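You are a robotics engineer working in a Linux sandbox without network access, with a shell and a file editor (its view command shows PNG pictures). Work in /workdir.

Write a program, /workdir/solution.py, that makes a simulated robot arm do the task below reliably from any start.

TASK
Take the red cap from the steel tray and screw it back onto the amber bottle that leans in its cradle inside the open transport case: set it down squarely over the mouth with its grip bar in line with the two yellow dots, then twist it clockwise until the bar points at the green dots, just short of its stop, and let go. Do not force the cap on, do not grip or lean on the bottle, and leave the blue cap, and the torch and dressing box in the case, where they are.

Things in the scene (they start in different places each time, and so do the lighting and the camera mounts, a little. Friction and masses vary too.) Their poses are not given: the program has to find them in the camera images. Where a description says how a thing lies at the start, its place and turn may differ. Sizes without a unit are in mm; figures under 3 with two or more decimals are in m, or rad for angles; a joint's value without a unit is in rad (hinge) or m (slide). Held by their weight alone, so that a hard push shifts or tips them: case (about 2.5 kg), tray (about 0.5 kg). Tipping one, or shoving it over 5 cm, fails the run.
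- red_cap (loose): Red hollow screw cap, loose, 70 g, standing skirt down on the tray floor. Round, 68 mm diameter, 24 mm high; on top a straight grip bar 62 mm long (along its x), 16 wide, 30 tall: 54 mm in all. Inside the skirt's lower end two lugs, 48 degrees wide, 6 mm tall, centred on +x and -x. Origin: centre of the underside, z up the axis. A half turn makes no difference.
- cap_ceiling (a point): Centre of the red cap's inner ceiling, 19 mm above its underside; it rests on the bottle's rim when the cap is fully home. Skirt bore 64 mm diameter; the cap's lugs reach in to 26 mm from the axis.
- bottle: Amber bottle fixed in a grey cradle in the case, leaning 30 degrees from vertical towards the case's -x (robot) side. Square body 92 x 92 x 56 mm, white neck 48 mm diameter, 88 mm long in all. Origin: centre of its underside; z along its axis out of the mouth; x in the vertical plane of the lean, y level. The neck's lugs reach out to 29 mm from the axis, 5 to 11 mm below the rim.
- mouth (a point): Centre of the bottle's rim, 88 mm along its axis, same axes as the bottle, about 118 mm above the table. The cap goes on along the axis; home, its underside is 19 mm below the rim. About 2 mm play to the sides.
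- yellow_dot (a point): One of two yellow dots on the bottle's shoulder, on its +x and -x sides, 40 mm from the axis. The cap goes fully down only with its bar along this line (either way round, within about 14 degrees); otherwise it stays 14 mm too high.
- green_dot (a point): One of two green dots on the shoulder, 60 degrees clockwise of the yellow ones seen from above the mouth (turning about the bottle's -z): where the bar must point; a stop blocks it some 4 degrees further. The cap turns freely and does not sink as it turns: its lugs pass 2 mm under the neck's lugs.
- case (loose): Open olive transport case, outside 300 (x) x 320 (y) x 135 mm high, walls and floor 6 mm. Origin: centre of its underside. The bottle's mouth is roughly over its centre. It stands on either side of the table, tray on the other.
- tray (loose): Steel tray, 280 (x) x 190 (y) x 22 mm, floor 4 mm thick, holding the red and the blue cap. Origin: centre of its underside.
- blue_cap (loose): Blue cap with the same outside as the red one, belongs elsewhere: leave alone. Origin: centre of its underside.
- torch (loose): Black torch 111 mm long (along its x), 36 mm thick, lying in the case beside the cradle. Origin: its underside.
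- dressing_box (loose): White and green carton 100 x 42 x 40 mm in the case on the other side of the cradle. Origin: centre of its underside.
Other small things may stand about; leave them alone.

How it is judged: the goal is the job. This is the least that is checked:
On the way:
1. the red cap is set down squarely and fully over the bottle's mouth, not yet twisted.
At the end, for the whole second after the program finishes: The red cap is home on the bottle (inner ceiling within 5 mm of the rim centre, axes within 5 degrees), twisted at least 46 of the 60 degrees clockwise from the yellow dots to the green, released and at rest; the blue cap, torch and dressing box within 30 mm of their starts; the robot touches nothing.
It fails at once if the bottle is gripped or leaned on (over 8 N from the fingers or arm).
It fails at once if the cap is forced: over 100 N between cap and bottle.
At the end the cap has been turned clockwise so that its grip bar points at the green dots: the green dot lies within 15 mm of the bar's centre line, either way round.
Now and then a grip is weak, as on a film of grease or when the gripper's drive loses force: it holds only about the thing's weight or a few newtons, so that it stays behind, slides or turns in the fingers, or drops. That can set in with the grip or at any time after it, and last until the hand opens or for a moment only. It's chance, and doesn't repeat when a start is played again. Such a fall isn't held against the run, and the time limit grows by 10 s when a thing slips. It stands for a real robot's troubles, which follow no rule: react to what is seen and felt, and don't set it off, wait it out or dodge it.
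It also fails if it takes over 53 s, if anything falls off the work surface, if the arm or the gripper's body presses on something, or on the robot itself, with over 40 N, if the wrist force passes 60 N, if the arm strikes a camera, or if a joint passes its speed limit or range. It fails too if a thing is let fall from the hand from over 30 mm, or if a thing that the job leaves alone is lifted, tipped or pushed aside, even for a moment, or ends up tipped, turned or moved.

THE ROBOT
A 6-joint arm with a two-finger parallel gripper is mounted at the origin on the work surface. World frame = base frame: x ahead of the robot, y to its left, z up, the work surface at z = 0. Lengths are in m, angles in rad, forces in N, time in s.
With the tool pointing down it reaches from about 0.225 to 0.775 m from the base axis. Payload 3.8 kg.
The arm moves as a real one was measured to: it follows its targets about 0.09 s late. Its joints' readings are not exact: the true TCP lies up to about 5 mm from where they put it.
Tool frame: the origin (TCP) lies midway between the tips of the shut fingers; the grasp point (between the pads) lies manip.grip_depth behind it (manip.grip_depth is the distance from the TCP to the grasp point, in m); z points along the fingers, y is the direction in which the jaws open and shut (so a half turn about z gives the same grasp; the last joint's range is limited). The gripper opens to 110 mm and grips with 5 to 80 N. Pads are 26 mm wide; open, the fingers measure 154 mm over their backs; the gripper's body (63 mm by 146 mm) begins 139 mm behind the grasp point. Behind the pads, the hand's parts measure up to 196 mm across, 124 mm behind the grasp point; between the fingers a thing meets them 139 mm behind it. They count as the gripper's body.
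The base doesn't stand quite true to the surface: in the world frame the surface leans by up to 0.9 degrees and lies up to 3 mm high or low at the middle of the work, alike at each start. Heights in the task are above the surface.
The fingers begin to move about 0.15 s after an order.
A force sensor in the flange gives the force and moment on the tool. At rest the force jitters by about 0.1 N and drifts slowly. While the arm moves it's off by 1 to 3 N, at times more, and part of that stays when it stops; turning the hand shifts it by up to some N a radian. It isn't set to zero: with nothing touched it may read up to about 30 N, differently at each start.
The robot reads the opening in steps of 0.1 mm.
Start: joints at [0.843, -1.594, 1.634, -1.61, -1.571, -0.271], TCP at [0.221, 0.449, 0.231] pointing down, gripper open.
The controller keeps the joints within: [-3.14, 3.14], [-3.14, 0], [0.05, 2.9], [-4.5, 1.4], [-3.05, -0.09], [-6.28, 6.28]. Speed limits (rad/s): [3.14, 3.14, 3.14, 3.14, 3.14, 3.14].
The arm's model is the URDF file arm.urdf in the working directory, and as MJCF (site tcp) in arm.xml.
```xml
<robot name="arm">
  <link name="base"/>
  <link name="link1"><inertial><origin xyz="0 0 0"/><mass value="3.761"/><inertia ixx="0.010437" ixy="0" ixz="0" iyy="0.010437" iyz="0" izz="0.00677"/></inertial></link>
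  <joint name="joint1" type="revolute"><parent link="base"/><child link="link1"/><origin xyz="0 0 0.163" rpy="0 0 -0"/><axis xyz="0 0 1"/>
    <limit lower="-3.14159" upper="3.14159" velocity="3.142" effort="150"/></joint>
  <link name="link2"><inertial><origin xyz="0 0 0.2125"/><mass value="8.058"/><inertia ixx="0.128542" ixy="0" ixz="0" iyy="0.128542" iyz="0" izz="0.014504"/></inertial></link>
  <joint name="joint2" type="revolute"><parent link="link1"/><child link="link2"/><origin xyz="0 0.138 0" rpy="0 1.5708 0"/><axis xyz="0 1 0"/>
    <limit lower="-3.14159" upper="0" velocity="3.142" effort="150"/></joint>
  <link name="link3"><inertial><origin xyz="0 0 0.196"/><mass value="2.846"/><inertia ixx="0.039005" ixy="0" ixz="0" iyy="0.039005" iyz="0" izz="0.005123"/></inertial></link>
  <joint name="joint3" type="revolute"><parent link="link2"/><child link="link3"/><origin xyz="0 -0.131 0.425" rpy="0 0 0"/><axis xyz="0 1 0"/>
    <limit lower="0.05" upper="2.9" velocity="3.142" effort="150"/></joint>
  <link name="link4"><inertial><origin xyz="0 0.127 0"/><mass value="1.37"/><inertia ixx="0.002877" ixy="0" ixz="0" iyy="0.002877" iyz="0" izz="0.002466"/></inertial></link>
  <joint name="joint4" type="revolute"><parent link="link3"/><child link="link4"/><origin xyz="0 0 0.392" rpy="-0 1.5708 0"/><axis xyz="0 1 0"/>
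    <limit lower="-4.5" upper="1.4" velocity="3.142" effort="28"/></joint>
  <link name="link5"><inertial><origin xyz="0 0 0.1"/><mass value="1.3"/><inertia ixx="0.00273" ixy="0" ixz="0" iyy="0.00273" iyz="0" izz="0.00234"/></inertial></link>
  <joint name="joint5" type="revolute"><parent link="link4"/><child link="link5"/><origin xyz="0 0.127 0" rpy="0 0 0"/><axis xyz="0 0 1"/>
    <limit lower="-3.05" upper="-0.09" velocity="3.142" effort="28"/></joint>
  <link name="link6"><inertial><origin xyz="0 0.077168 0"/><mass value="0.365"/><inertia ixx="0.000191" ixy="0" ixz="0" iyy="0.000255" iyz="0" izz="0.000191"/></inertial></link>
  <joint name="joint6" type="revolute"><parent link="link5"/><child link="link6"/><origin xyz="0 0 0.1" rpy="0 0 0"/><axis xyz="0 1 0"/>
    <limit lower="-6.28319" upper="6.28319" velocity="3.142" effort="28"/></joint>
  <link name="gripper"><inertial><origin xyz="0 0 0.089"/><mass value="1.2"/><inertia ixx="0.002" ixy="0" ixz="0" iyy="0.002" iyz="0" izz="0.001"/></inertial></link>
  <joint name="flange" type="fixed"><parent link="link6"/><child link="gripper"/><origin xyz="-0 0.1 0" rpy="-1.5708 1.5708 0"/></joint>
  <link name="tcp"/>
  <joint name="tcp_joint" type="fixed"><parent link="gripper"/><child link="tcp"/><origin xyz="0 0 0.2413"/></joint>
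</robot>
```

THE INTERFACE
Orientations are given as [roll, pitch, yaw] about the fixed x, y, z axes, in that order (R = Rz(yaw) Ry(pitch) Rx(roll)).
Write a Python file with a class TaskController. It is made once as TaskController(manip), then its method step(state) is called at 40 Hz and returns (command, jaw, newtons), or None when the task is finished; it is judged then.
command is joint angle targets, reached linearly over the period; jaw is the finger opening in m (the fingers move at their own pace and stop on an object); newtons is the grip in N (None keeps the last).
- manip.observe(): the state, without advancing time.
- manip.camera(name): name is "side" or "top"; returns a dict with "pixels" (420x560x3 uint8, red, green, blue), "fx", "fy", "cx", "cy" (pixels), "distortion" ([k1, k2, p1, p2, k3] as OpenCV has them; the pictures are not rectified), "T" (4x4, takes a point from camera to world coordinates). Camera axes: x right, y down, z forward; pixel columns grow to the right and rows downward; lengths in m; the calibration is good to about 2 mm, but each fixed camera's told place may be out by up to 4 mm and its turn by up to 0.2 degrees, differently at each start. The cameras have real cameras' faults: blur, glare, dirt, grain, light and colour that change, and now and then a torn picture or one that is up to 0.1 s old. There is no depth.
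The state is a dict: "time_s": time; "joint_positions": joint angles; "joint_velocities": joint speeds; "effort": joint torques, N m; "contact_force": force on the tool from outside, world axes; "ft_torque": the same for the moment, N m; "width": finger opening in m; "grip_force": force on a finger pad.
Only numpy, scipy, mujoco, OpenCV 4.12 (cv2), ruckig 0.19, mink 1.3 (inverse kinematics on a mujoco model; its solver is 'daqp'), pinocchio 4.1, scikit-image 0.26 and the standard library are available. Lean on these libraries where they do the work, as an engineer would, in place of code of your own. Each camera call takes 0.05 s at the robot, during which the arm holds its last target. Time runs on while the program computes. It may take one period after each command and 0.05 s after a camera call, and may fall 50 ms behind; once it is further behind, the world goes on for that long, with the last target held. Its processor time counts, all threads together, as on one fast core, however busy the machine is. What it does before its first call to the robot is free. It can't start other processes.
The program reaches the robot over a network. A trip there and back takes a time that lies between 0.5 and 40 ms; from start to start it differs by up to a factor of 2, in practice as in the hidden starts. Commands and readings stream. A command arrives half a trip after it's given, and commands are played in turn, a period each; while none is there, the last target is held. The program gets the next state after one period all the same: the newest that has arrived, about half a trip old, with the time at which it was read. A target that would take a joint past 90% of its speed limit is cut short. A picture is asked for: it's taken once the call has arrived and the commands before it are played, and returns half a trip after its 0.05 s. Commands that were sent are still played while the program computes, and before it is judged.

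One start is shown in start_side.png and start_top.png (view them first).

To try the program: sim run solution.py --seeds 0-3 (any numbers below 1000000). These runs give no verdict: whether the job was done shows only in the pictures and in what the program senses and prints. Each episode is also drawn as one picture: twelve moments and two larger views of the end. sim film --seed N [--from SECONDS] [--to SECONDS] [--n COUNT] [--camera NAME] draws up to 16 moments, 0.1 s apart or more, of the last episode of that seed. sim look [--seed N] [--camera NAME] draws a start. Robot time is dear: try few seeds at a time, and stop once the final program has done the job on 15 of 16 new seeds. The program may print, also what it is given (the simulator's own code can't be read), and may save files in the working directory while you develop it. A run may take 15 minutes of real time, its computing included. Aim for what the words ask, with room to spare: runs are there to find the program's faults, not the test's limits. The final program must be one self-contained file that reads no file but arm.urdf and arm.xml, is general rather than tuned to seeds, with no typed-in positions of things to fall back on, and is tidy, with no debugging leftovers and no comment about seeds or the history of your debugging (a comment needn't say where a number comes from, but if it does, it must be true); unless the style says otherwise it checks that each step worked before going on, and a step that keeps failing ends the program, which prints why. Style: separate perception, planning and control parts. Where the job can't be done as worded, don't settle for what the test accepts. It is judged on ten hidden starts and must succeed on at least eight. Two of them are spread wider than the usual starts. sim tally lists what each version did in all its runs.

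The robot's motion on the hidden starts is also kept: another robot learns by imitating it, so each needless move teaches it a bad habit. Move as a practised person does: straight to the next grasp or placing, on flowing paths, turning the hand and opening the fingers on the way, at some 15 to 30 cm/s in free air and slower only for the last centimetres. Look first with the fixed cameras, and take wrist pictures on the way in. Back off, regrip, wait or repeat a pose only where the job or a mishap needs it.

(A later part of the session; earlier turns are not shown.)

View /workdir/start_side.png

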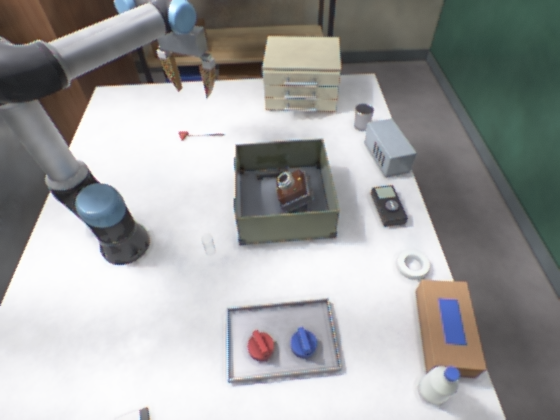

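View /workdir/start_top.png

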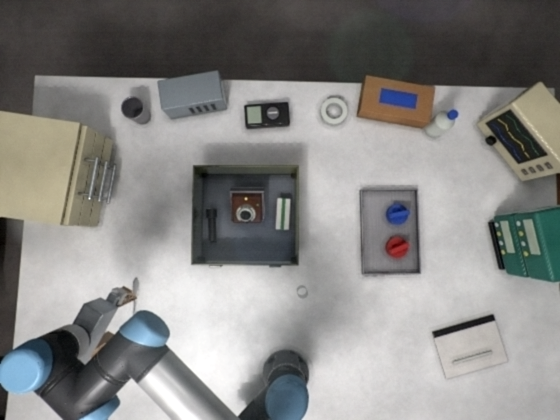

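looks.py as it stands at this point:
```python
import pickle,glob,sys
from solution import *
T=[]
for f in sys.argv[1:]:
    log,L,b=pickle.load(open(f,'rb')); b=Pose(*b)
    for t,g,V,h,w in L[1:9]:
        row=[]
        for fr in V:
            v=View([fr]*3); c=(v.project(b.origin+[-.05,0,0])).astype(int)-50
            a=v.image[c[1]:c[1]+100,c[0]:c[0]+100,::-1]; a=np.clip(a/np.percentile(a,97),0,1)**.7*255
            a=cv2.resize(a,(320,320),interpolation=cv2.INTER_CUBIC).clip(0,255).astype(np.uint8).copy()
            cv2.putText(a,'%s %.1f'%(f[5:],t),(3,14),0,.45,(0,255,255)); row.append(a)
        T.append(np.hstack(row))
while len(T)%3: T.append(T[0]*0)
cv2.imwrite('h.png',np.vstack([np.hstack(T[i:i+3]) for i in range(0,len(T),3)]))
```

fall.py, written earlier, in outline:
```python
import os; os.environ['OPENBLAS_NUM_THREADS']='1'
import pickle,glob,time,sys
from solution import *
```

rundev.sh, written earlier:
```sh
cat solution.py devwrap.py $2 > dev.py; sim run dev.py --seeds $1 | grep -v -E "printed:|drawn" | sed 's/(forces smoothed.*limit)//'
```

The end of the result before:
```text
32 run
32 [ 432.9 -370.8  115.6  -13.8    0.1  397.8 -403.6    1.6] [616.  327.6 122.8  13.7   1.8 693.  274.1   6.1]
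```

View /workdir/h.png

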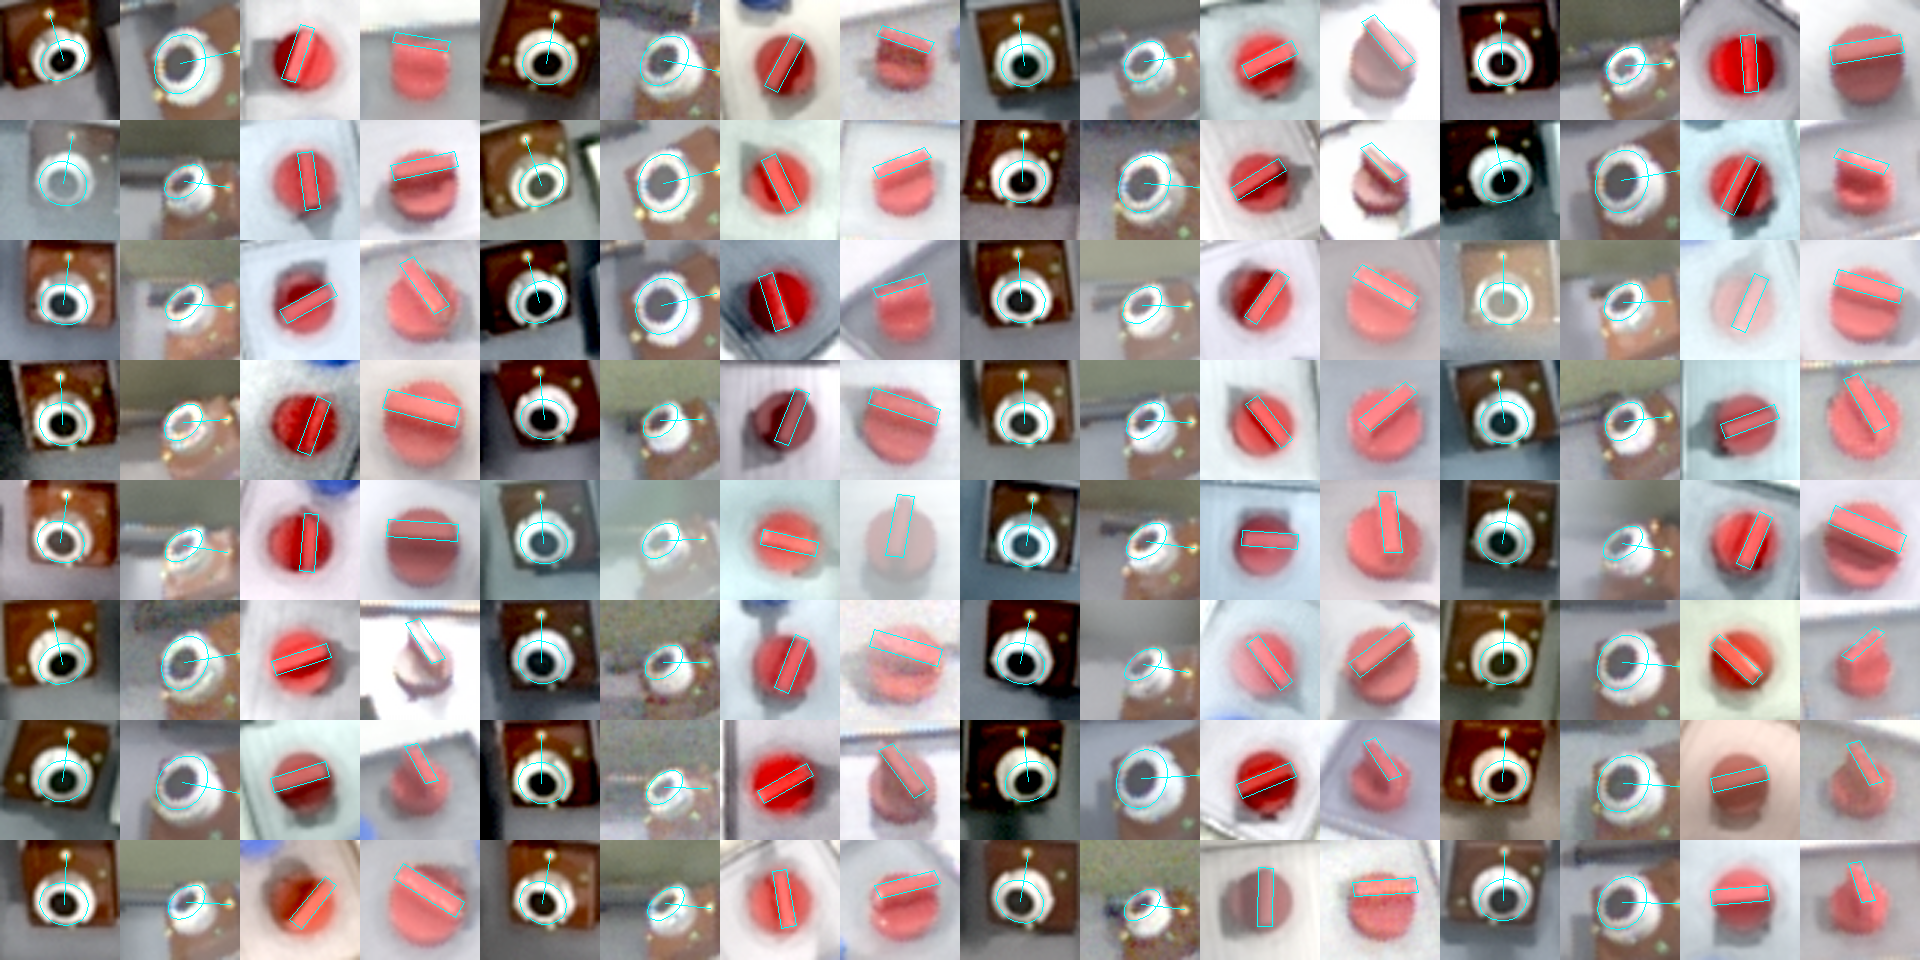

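```bash
cd /workdir; sim run solution.py --seeds 300-315 | grep -v "printed:" | sed 's/(forces smoothed.*limit)//'; sim tally | tail -5
```

```text
seed 300: ran (17.18 s, 1.12 s of it while the program computed)
  peaks : {'wrist_N': 13.67, 'joint_speed': 0.58}
    Recovering: the cap slipped out of the fingers.
    Done: the cap is home and seen twisted 56 degrees.
seed 301: ran (14.38 s, 0.69 s of it while the program computed)
  peaks : {'wrist_N': 11.83, 'joint_speed': 0.25}
    Done: the cap is home and seen twisted 54 degrees.
seed 302: ran (16.82 s, 1.1 s of it while the program computed)
  peaks : {'wrist_N': 14.85, 'joint_speed': 0.61}
    Recovering: the fingers met something on the way to the cap.
    Done: the cap is home and seen twisted 56 degrees.
seed 303: ran (15.12 s, 0.96 s of it while the program computed)
  peaks : {'wrist_N': 8.0, 'joint_speed': 0.27}
    Done: the cap is home and seen twisted 57 degrees.
seed 304: ran (22.06 s, 0.58 s of it while the program computed)
  peaks : {'wrist_N': 10.23, 'joint_speed': 0.48}
    Done: the cap is home and seen twisted 55 degrees.
seed 305: ran (14.49 s, 0.72 s of it while the program computed)
  peaks : {'wrist_N': 7.66, 'joint_speed': 0.32}
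    Done: the cap is home and seen twisted 54 degrees.
seed 306: ran (15.07 s, 1.16 s of it while the program computed)
  peaks : {'wrist_N': 14.3, 'joint_speed': 0.28}
    Done: the cap is home and seen twisted 56 degrees.
seed 307: ran (15.36 s, 0.8 s of it while the program computed)
  peaks : {'wrist_N': 13.06, 'joint_speed': 0.33}
    Done: the cap is home and seen twisted 58 degrees.
seed 308: ran (14.12 s, 1.12 s of it while the program computed)
  peaks : {'wrist_N': 9.87, 'joint_speed': 0.66}
    Done: the cap is home and seen twisted 56 degrees.
seed 309: ran (15.47 s, 0.84 s of it while the program computed)
  peaks : {'wrist_N': 10.79, 'joint_speed': 0.28}
    Done: the cap is home and seen twisted 53 degrees.
seed 310: ran (14.95 s, 0.58 s of it while the program computed)
  peaks : {'wrist_N': 10.8, 'joint_speed': 0.52}
    Done: the cap is home and seen twisted 55 degrees.
seed 311: ran (16.13 s, 1.02 s of it while the program computed)
  peaks : {'wrist_N': 10.21, 'joint_speed': 0.62}
    Done: the cap is home and seen twisted 55 degrees.
seed 312: ran (16.64 s, 0.95 s of it while the program computed)
  peaks : {'wrist_N': 11.46, 'joint_speed': 0.48}
    Done: the cap is home and seen twisted 54 degrees.
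seed 313: ran (15.77 s, 1.08 s of it while the program computed)
  peaks : {'wrist_N': 10.76, 'joint_speed': 0.44}
    Done: the cap is home and seen twisted 56 degrees.
seed 314: ran (17.78 s, 1.3 s of it while the program computed)
  peaks : {'wrist_N': 12.28, 'joint_speed': 0.3}
    Recovering: the cap sits askew in the fingers.
    Done: the cap is home and seen twisted 56 degrees.
seed 315: ran (15.89 s, 0.96 s of it while the program computed)
  peaks : {'wrist_N': 10.52, 'joint_speed': 0.35}
    Done: the cap is home and seen twisted 59 degrees.
seed 300 drawn, picture: /workdir/pics/film_137_300.png
seed 301 drawn, picture: /workdir/pics/film_137_301.png
seed 302 drawn, picture: /workdir/pics/film_137_302.png
seed 303 drawn, picture: /workdir/pics/film_137_303.png
seed 304 drawn, picture: /workdir/pics/film_137_304.png
seed 305 drawn, picture: /workdir/pics/film_137_305.png
seed 306 drawn, picture: /workdir/pics/film_137_306.png
seed 307 drawn, picture: /workdir/pics/film_137_307.png
seed 308 drawn, picture: /workdir/pics/film_137_308.png
seed 309 drawn, picture: /workdir/pics/film_137_309.png
seed 310 drawn, picture: /workdir/pics/film_137_310.png
seed 311 drawn, picture: /workdir/pics/film_137_311.png
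seed 312 drawn, picture: /workdir/pics/film_137_312.png
seed 313 drawn, picture: /workdir/pics/film_137_313.png
seed 314 drawn, picture: /workdir/pics/film_137_314.png
seed 315 drawn, picture: /workdir/pics/film_137_315.png
16 run
version 24, dev.py: 2 runs, on seeds 15,110; peak wrist force 13 N, highest fall 0 mm, largest shift of a thing to be left alone 3 mm
version 25, dev.py: 2 runs, on seeds 13,104; peak wrist force 12 N, highest fall 0 mm, largest shift of a thing to be left alone 1 mm
version 26, dev.py: 1 runs, on seeds 15; peak wrist force 12 N, highest fall 0 mm, largest shift of a thing to be left alone 3 mm
version 27, probe2.py: 32 runs, on seeds 200-231; peak wrist force 0 N, highest fall 0 mm, largest shift of a thing to be left alone 0 mm
version 28, solution.py as it stands: 16 runs, on seeds 300-315; peak wrist force 15 N, highest fall 0 mm, largest shift of a thing to be left alone 1 mm
```

```bash
cd /workdir; sim tally | cut -c1-200; sim film --seed 302 --from 2.8 --to 7 --n 12 --camera side; sim film --seed 304 --from 6 --to 21 --n 16 --camera side
```

View /workdir/pics/film_137_302.png

View /workdir/pics/film_137_304.png

```text
versions 1-16: 54 runs
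version 17, dev.py: 16 runs, on seeds 100-115; peak wrist force 14 N, highest fall 0 mm, largest shift of a thing to be left alone 1 mm
version 18, dev.py: 2 runs, on seeds 108,115; peak wrist force 11 N, highest fall 0 mm, largest shift of a thing to be left alone 0 mm
version 19, dev.py: 2 runs, on seeds 108,115; peak wrist force 11 N, highest fall 0 mm, largest shift of a thing to be left alone 0 mm
version 20, dev.py: 2 runs, on seeds 108,115; peak wrist force 10 N, highest fall 0 mm, largest shift of a thing to be left alone 0 mm
version 21, dev.py: 2 runs, on seeds 108,115; peak wrist force 12 N, highest fall 0 mm, largest shift of a thing to be left alone 0 mm
version 22, dev.py: 2 runs, on seeds 12,110; peak wrist force 10 N, highest fall 0 mm, largest shift of a thing to be left alone 0 mm
version 23, dev.py: 4 runs, on seeds 108,110,112,115; peak wrist force 12 N, highest fall 0 mm, largest shift of a thing to be left alone 4 mm
version 24, dev.py: 2 runs, on seeds 15,110; peak wrist force 13 N, highest fall 0 mm, largest shift of a thing to be left alone 3 mm
version 25, dev.py: 2 runs, on seeds 13,104; peak wrist force 12 N, highest fall 0 mm, largest shift of a thing to be left alone 1 mm
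version 26, dev.py: 1 runs, on seeds 15; peak wrist force 12 N, highest fall 0 mm, largest shift of a thing to be left alone 3 mm
version 27, probe2.py: 32 runs, on seeds 200-231; peak wrist force 0 N, highest fall 0 mm, largest shift of a thing to be left alone 0 mm
version 28, solution.py as it stands: 16 runs, on seeds 300-315; peak wrist force 15 N, highest fall 0 mm, largest shift of a thing to be left alone 1 mm
picture: /workdir/pics/part_2_302.png
picture: /workdir/pics/part_3_304.png
```

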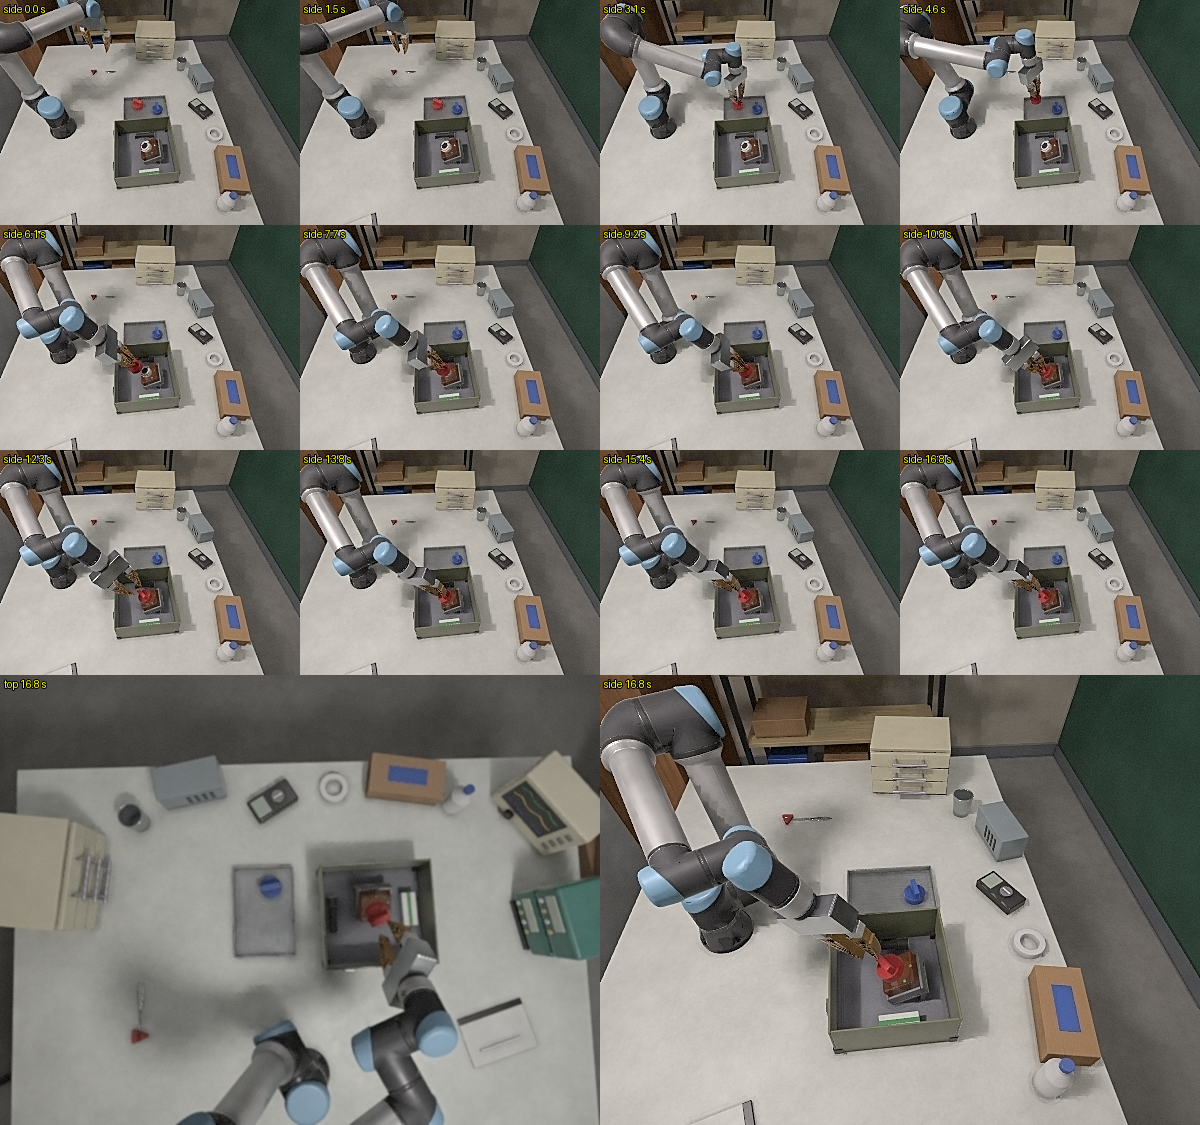

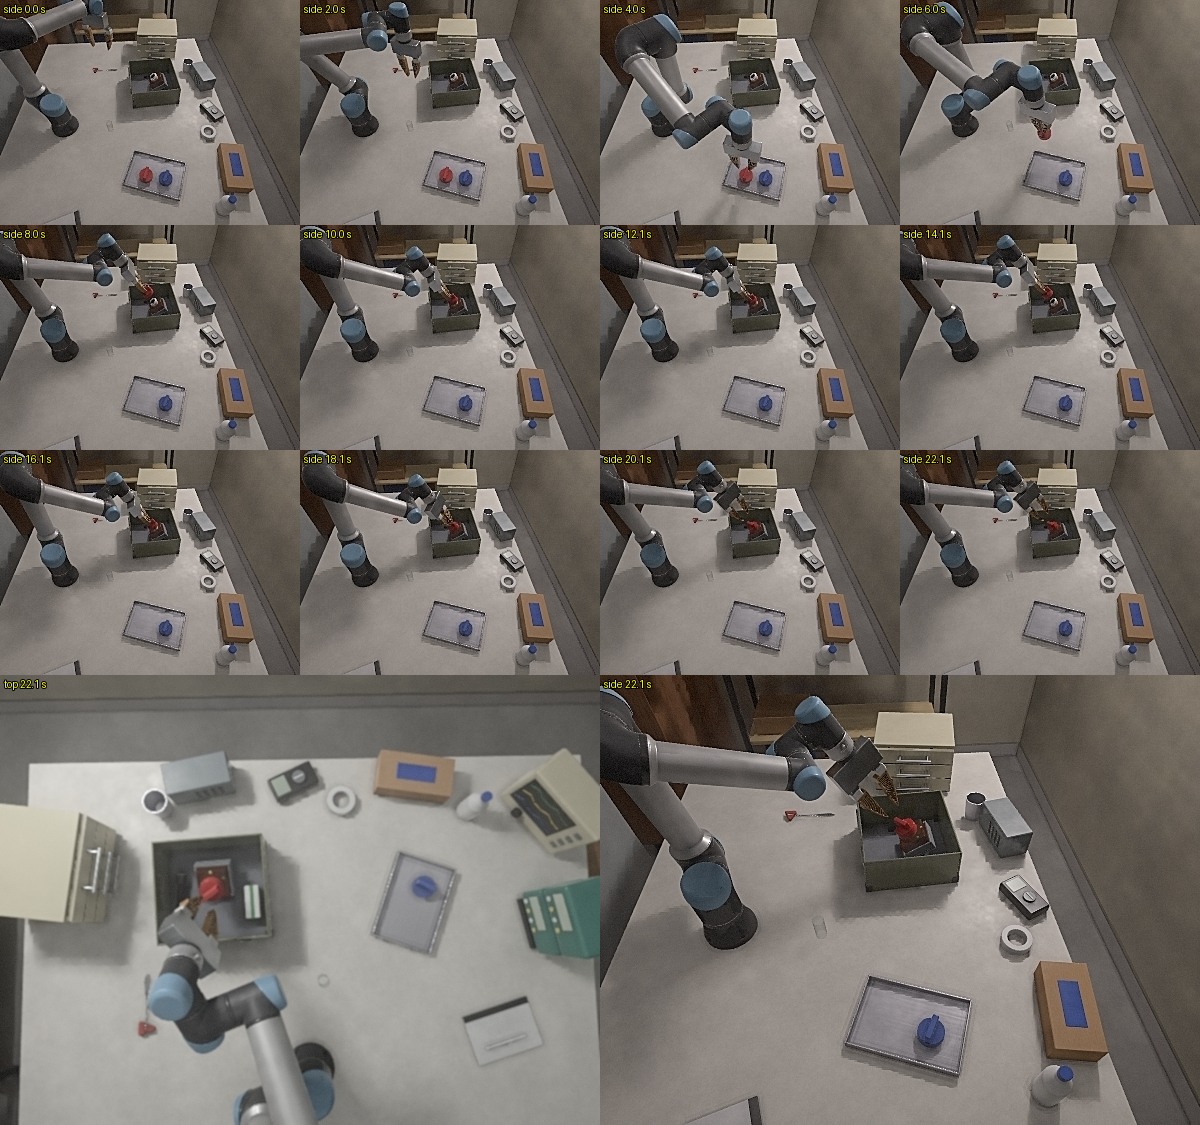

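```bash
cd /workdir; sh rundev.sh 302,304; python looks.py $(ls -t runs/*.pkl | head -2)
```

View /workdir/h.png

```text
seed 302: ran (13.47 s, 0.56 s of it while the program computed)
  peaks : {'wrist_N': 13.71, 'joint_speed': 0.61}
      6.2 measure_held_cap [-7.5 -4.6 62.5] tilt to bottle 0 to up 30 twist 0 [ 443.1 -225.8  169. ]
      8.6 depth 17.8 F [ 1.1 -0.2  2. ]
      12.0 find_cap_on_bottle [ -0.8  -2.6 -22.5] tilt to bottle 0 to up 30 twist 55 [ 491.4 -222.4   98.7]
    Done: the cap is home and seen twisted 55 degrees.
      runs/480697.pkl mouth [ 480.7 -220.1  118.6] grip min 40.0 width 13.9..13.9 twist 60.0 Mz 0.36 Fmax 10.1
seed 304: ran (19.06 s, 0.64 s of it while the program computed)
  peaks : {'wrist_N': 11.66, 'joint_speed': 0.48}
      8.6 measure_held_cap [ 6.9  0.8 67.8] tilt to bottle 0 to up 30 twist -0 [520.7 279.9 178.2]
      10.4 depth 7.7 F [-0.9 -1.5  5.3]
      11.9 depth 7.7 F [0.3 0.8 4.6]
      14.1 depth 21.3 F [ 1.1 -0.4  3.1]
      17.5 find_cap_on_bottle [  1.2  -2.4 -20.3] tilt to bottle 0 to up 30 twist 56 [559.9 279.   99.1]
    Done: the cap is home and seen twisted 56 degrees.
      runs/548616.pkl mouth [548.6 280.8 116.1] grip min 40.9 width 13.9..14.1 twist 60.0 Mz 0.05 Fmax 5.5
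2 run
```

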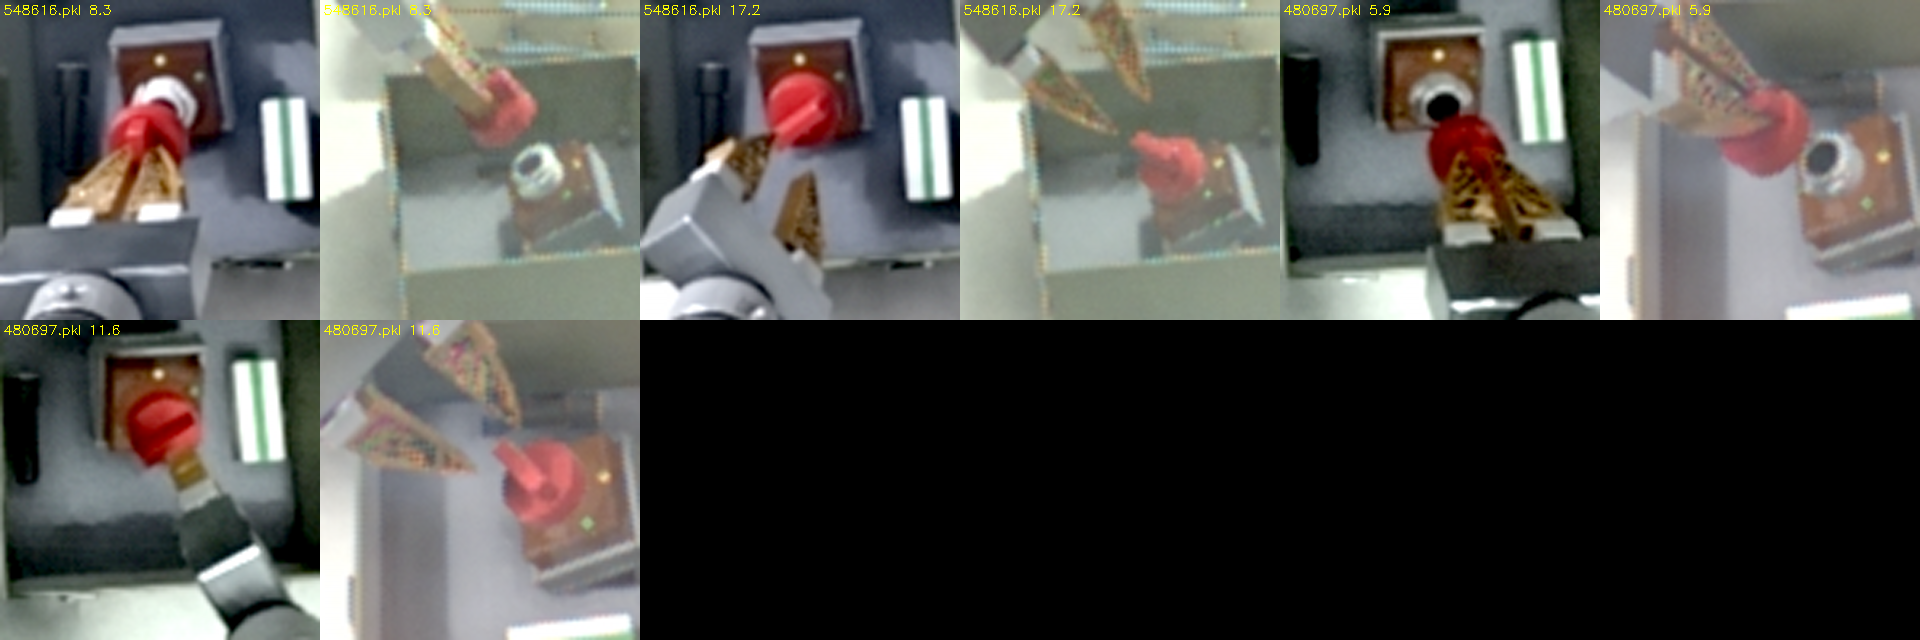

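```bash
cd /workdir; cat > an.py <<'E'
from fall import *
np.set_printoptions(precision=1)
P,L,vs=load('runs/548616.pkl'); log=pickle.load(open('runs/548616.pkl','rb'))[0]; b=P.bottle
for t in (10.4,11.9,14.1): print(t,b.local(min(log,key=lambda l:abs(l['time_s']-t))['mp'])*1e3)
P.views=vs(1); h=Pose(*L[1][3]); x=Planner.cap_in(h); print(P.camera_errors, b.local(x.origin)*1e3)
T=[]
for alike,br in ((20,.5),(5,.5),(20,1.2),(20,.2),(100,.5)):
    W=P.windows_near_bottle(x,h,.0139,alike,br); refine(W,x,rounds=8); c=P.locate_near_bottle(W,x); s=[w.shift-e for w,e in zip(W,P.camera_errors)]
    refine(W,x,rounds=20); print(alike,br,b.local(c.origin)*1e3,s,b.local(P.locate_near_bottle(W,x).origin)*1e3)
    if not T:
      for w in W:
        bs,so=w.paint(w.draw(x)); im=np.zeros_like(w.pixels); im[w.visible]=bs@(so@w.pixels[w.visible])
        I=np.linalg.inv(np.array([[br/3]*3,[1,-1,0],[0,.5,-.5]]).T)
        for a in (w.pixels,im): T.append(cv2.resize((a@I).reshape(*w.size[::-1],3)[...,::-1],(400,400),interpolation=cv2.INTER_CUBIC).clip(0,255).astype(np.uint8))
cv2.imwrite('h.png',np.hstack(T))
np.set_printoptions(precision=2)
for f in sorted(glob.glob('runs/??????.pkl')):
    P,L,vs=load(f); P.views=vs(-1); b=P.bottle; home=b.moved(-CAP_DEPTH*b.axes[:,2]); h=Pose(*L[-1][3])
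    W=P.windows_near_bottle(home,h,L[-1][4],5,1); A=np.arange(60,240,12); c=np.array([misfit(W,home.turned(rot('z',-a*DEG))) for a in A])
    p=refine(W,home.turned(rot('z',-TWIST)),UP); c2=np.array([misfit(W,p.turned(rot('z',-(a-60)*DEG))) for a in A])
    print(f,'first margin %.2f at %d, after refine %.2f'%(c[2:-1].min()-min(c[0],c[-1]),A[2+c[2:-1].argmin()],c2[2:-1].min()-c2[0]),round(twist_of(p,b)/DEG),b.local(P.locate_near_bottle(W,p).origin)*1e3)
E
python an.py
```

View /workdir/h.png

```text
10.4 [-6.9 -0.9 17.2]
11.9 [-8.7 -2.7 17.6]
14.1 [-8.8  1.4  3.9]
[[-0.6  0.2]
 [ 0.3  1. ]] [-0.2 -0.  64.9]
20 0.5 [ 7.8  1.4 68.4] [array([-1.1, -1.2]), array([ 2.3, -2.2])] [ 8.   1.4 68.3]
5 0.5 [ 7.5  1.6 68.2] [array([-1.2, -1.1]), array([ 2.3, -2.2])] [ 7.7  1.6 68.1]
20 1.2 [ 8.   0.9 68.9] [array([-1. , -1.2]), array([ 2.3, -2.3])] [ 8.1  0.9 69. ]
20 0.2 [ 7.6  1.5 68.4] [array([-1.1, -1.1]), array([ 2.3, -2.2])] [ 8.1  1.4 68.2]
100 0.5 [ 9.1  0.1 69. ] [array([-0.8, -1.8]), array([ 2.3, -2.3])] [ 9.1  0.1 69. ]
runs/421782.pkl first margin 0.58 at 216, after refine 0.82 56 [  3.24  -2.79 -19.82]
runs/452018.pkl first margin 0.79 at 216, after refine 1.19 54 [ -1.13  -1.49 -17.97]
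runs/469705.pkl first margin 0.87 at 216, after refine 1.86 53 [ -2.49  -0.51 -19.08]
runs/480697.pkl first margin -0.12 at 144, after refine 0.23 55 [ -0.67  -2.66 -22.32]
runs/483062.pkl first margin 0.68 at 216, after refine 1.69 54 [  0.08  -3.09 -17.86]
runs/483714.pkl first margin 0.37 at 216, after refine 0.62 53 [ -1.84  -1.31 -18.81]
runs/492247.pkl first margin 0.40 at 216, after refine 0.75 54 [ -2.01  -1.56 -19.27]
runs/492437.pkl first margin 0.69 at 216, after refine 1.45 55 [ -2.81   0.99 -23.39]
runs/541481.pkl first margin 0.57 at 216, after refine 1.00 55 [ -1.16  -2.04 -18.16]
runs/548616.pkl first margin 0.63 at 216, after refine 1.00 57 [ -0.58  -1.46 -20.38]
runs/554487.pkl first margin 0.68 at 216, after refine 1.61 53 [ -0.5   -2.06 -17.41]
runs/560055.pkl first margin 0.34 at 216, after refine 1.04 54 [ -2.39  -2.17 -18.93]
runs/564070.pkl first margin 0.44 at 216, after refine 0.65 52 [ -1.86  -1.19 -18.39]
runs/567077.pkl first margin 0.11 at 216, after refine 0.60 53 [ -0.83  -4.45 -19.32]
runs/581933.pkl first margin 0.34 at 216, after refine 0.68 54 [ -1.4    0.   -21.09]
runs/584466.pkl first margin 0.59 at 216, after refine 1.38 56 [ -2.56   1.29 -21.08]
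runs/587804.pkl first margin 0.75 at 216, after refine 1.18 56 [ -1.66  -1.41 -20.03]
runs/588324.pkl first margin 0.56 at 216, after refine 1.29 57 [ -0.02  -3.03 -19.  ]
runs/599272.pkl first margin 0.55 at 216, after refine 1.28 55 [ -2.65   0.03 -20.28]
runs/600152.pkl first margin 0.39 at 216, after refine 0.88 53 [ -1.44   0.06 -23.01]
runs/613785.pkl first margin 0.46 at 216, after refine 1.03 56 [ -2.32  -1.05 -21.44]
runs/632449.pkl first margin 0.47 at 216, after refine 0.79 57 [ -1.07   0.12 -21.39]
```

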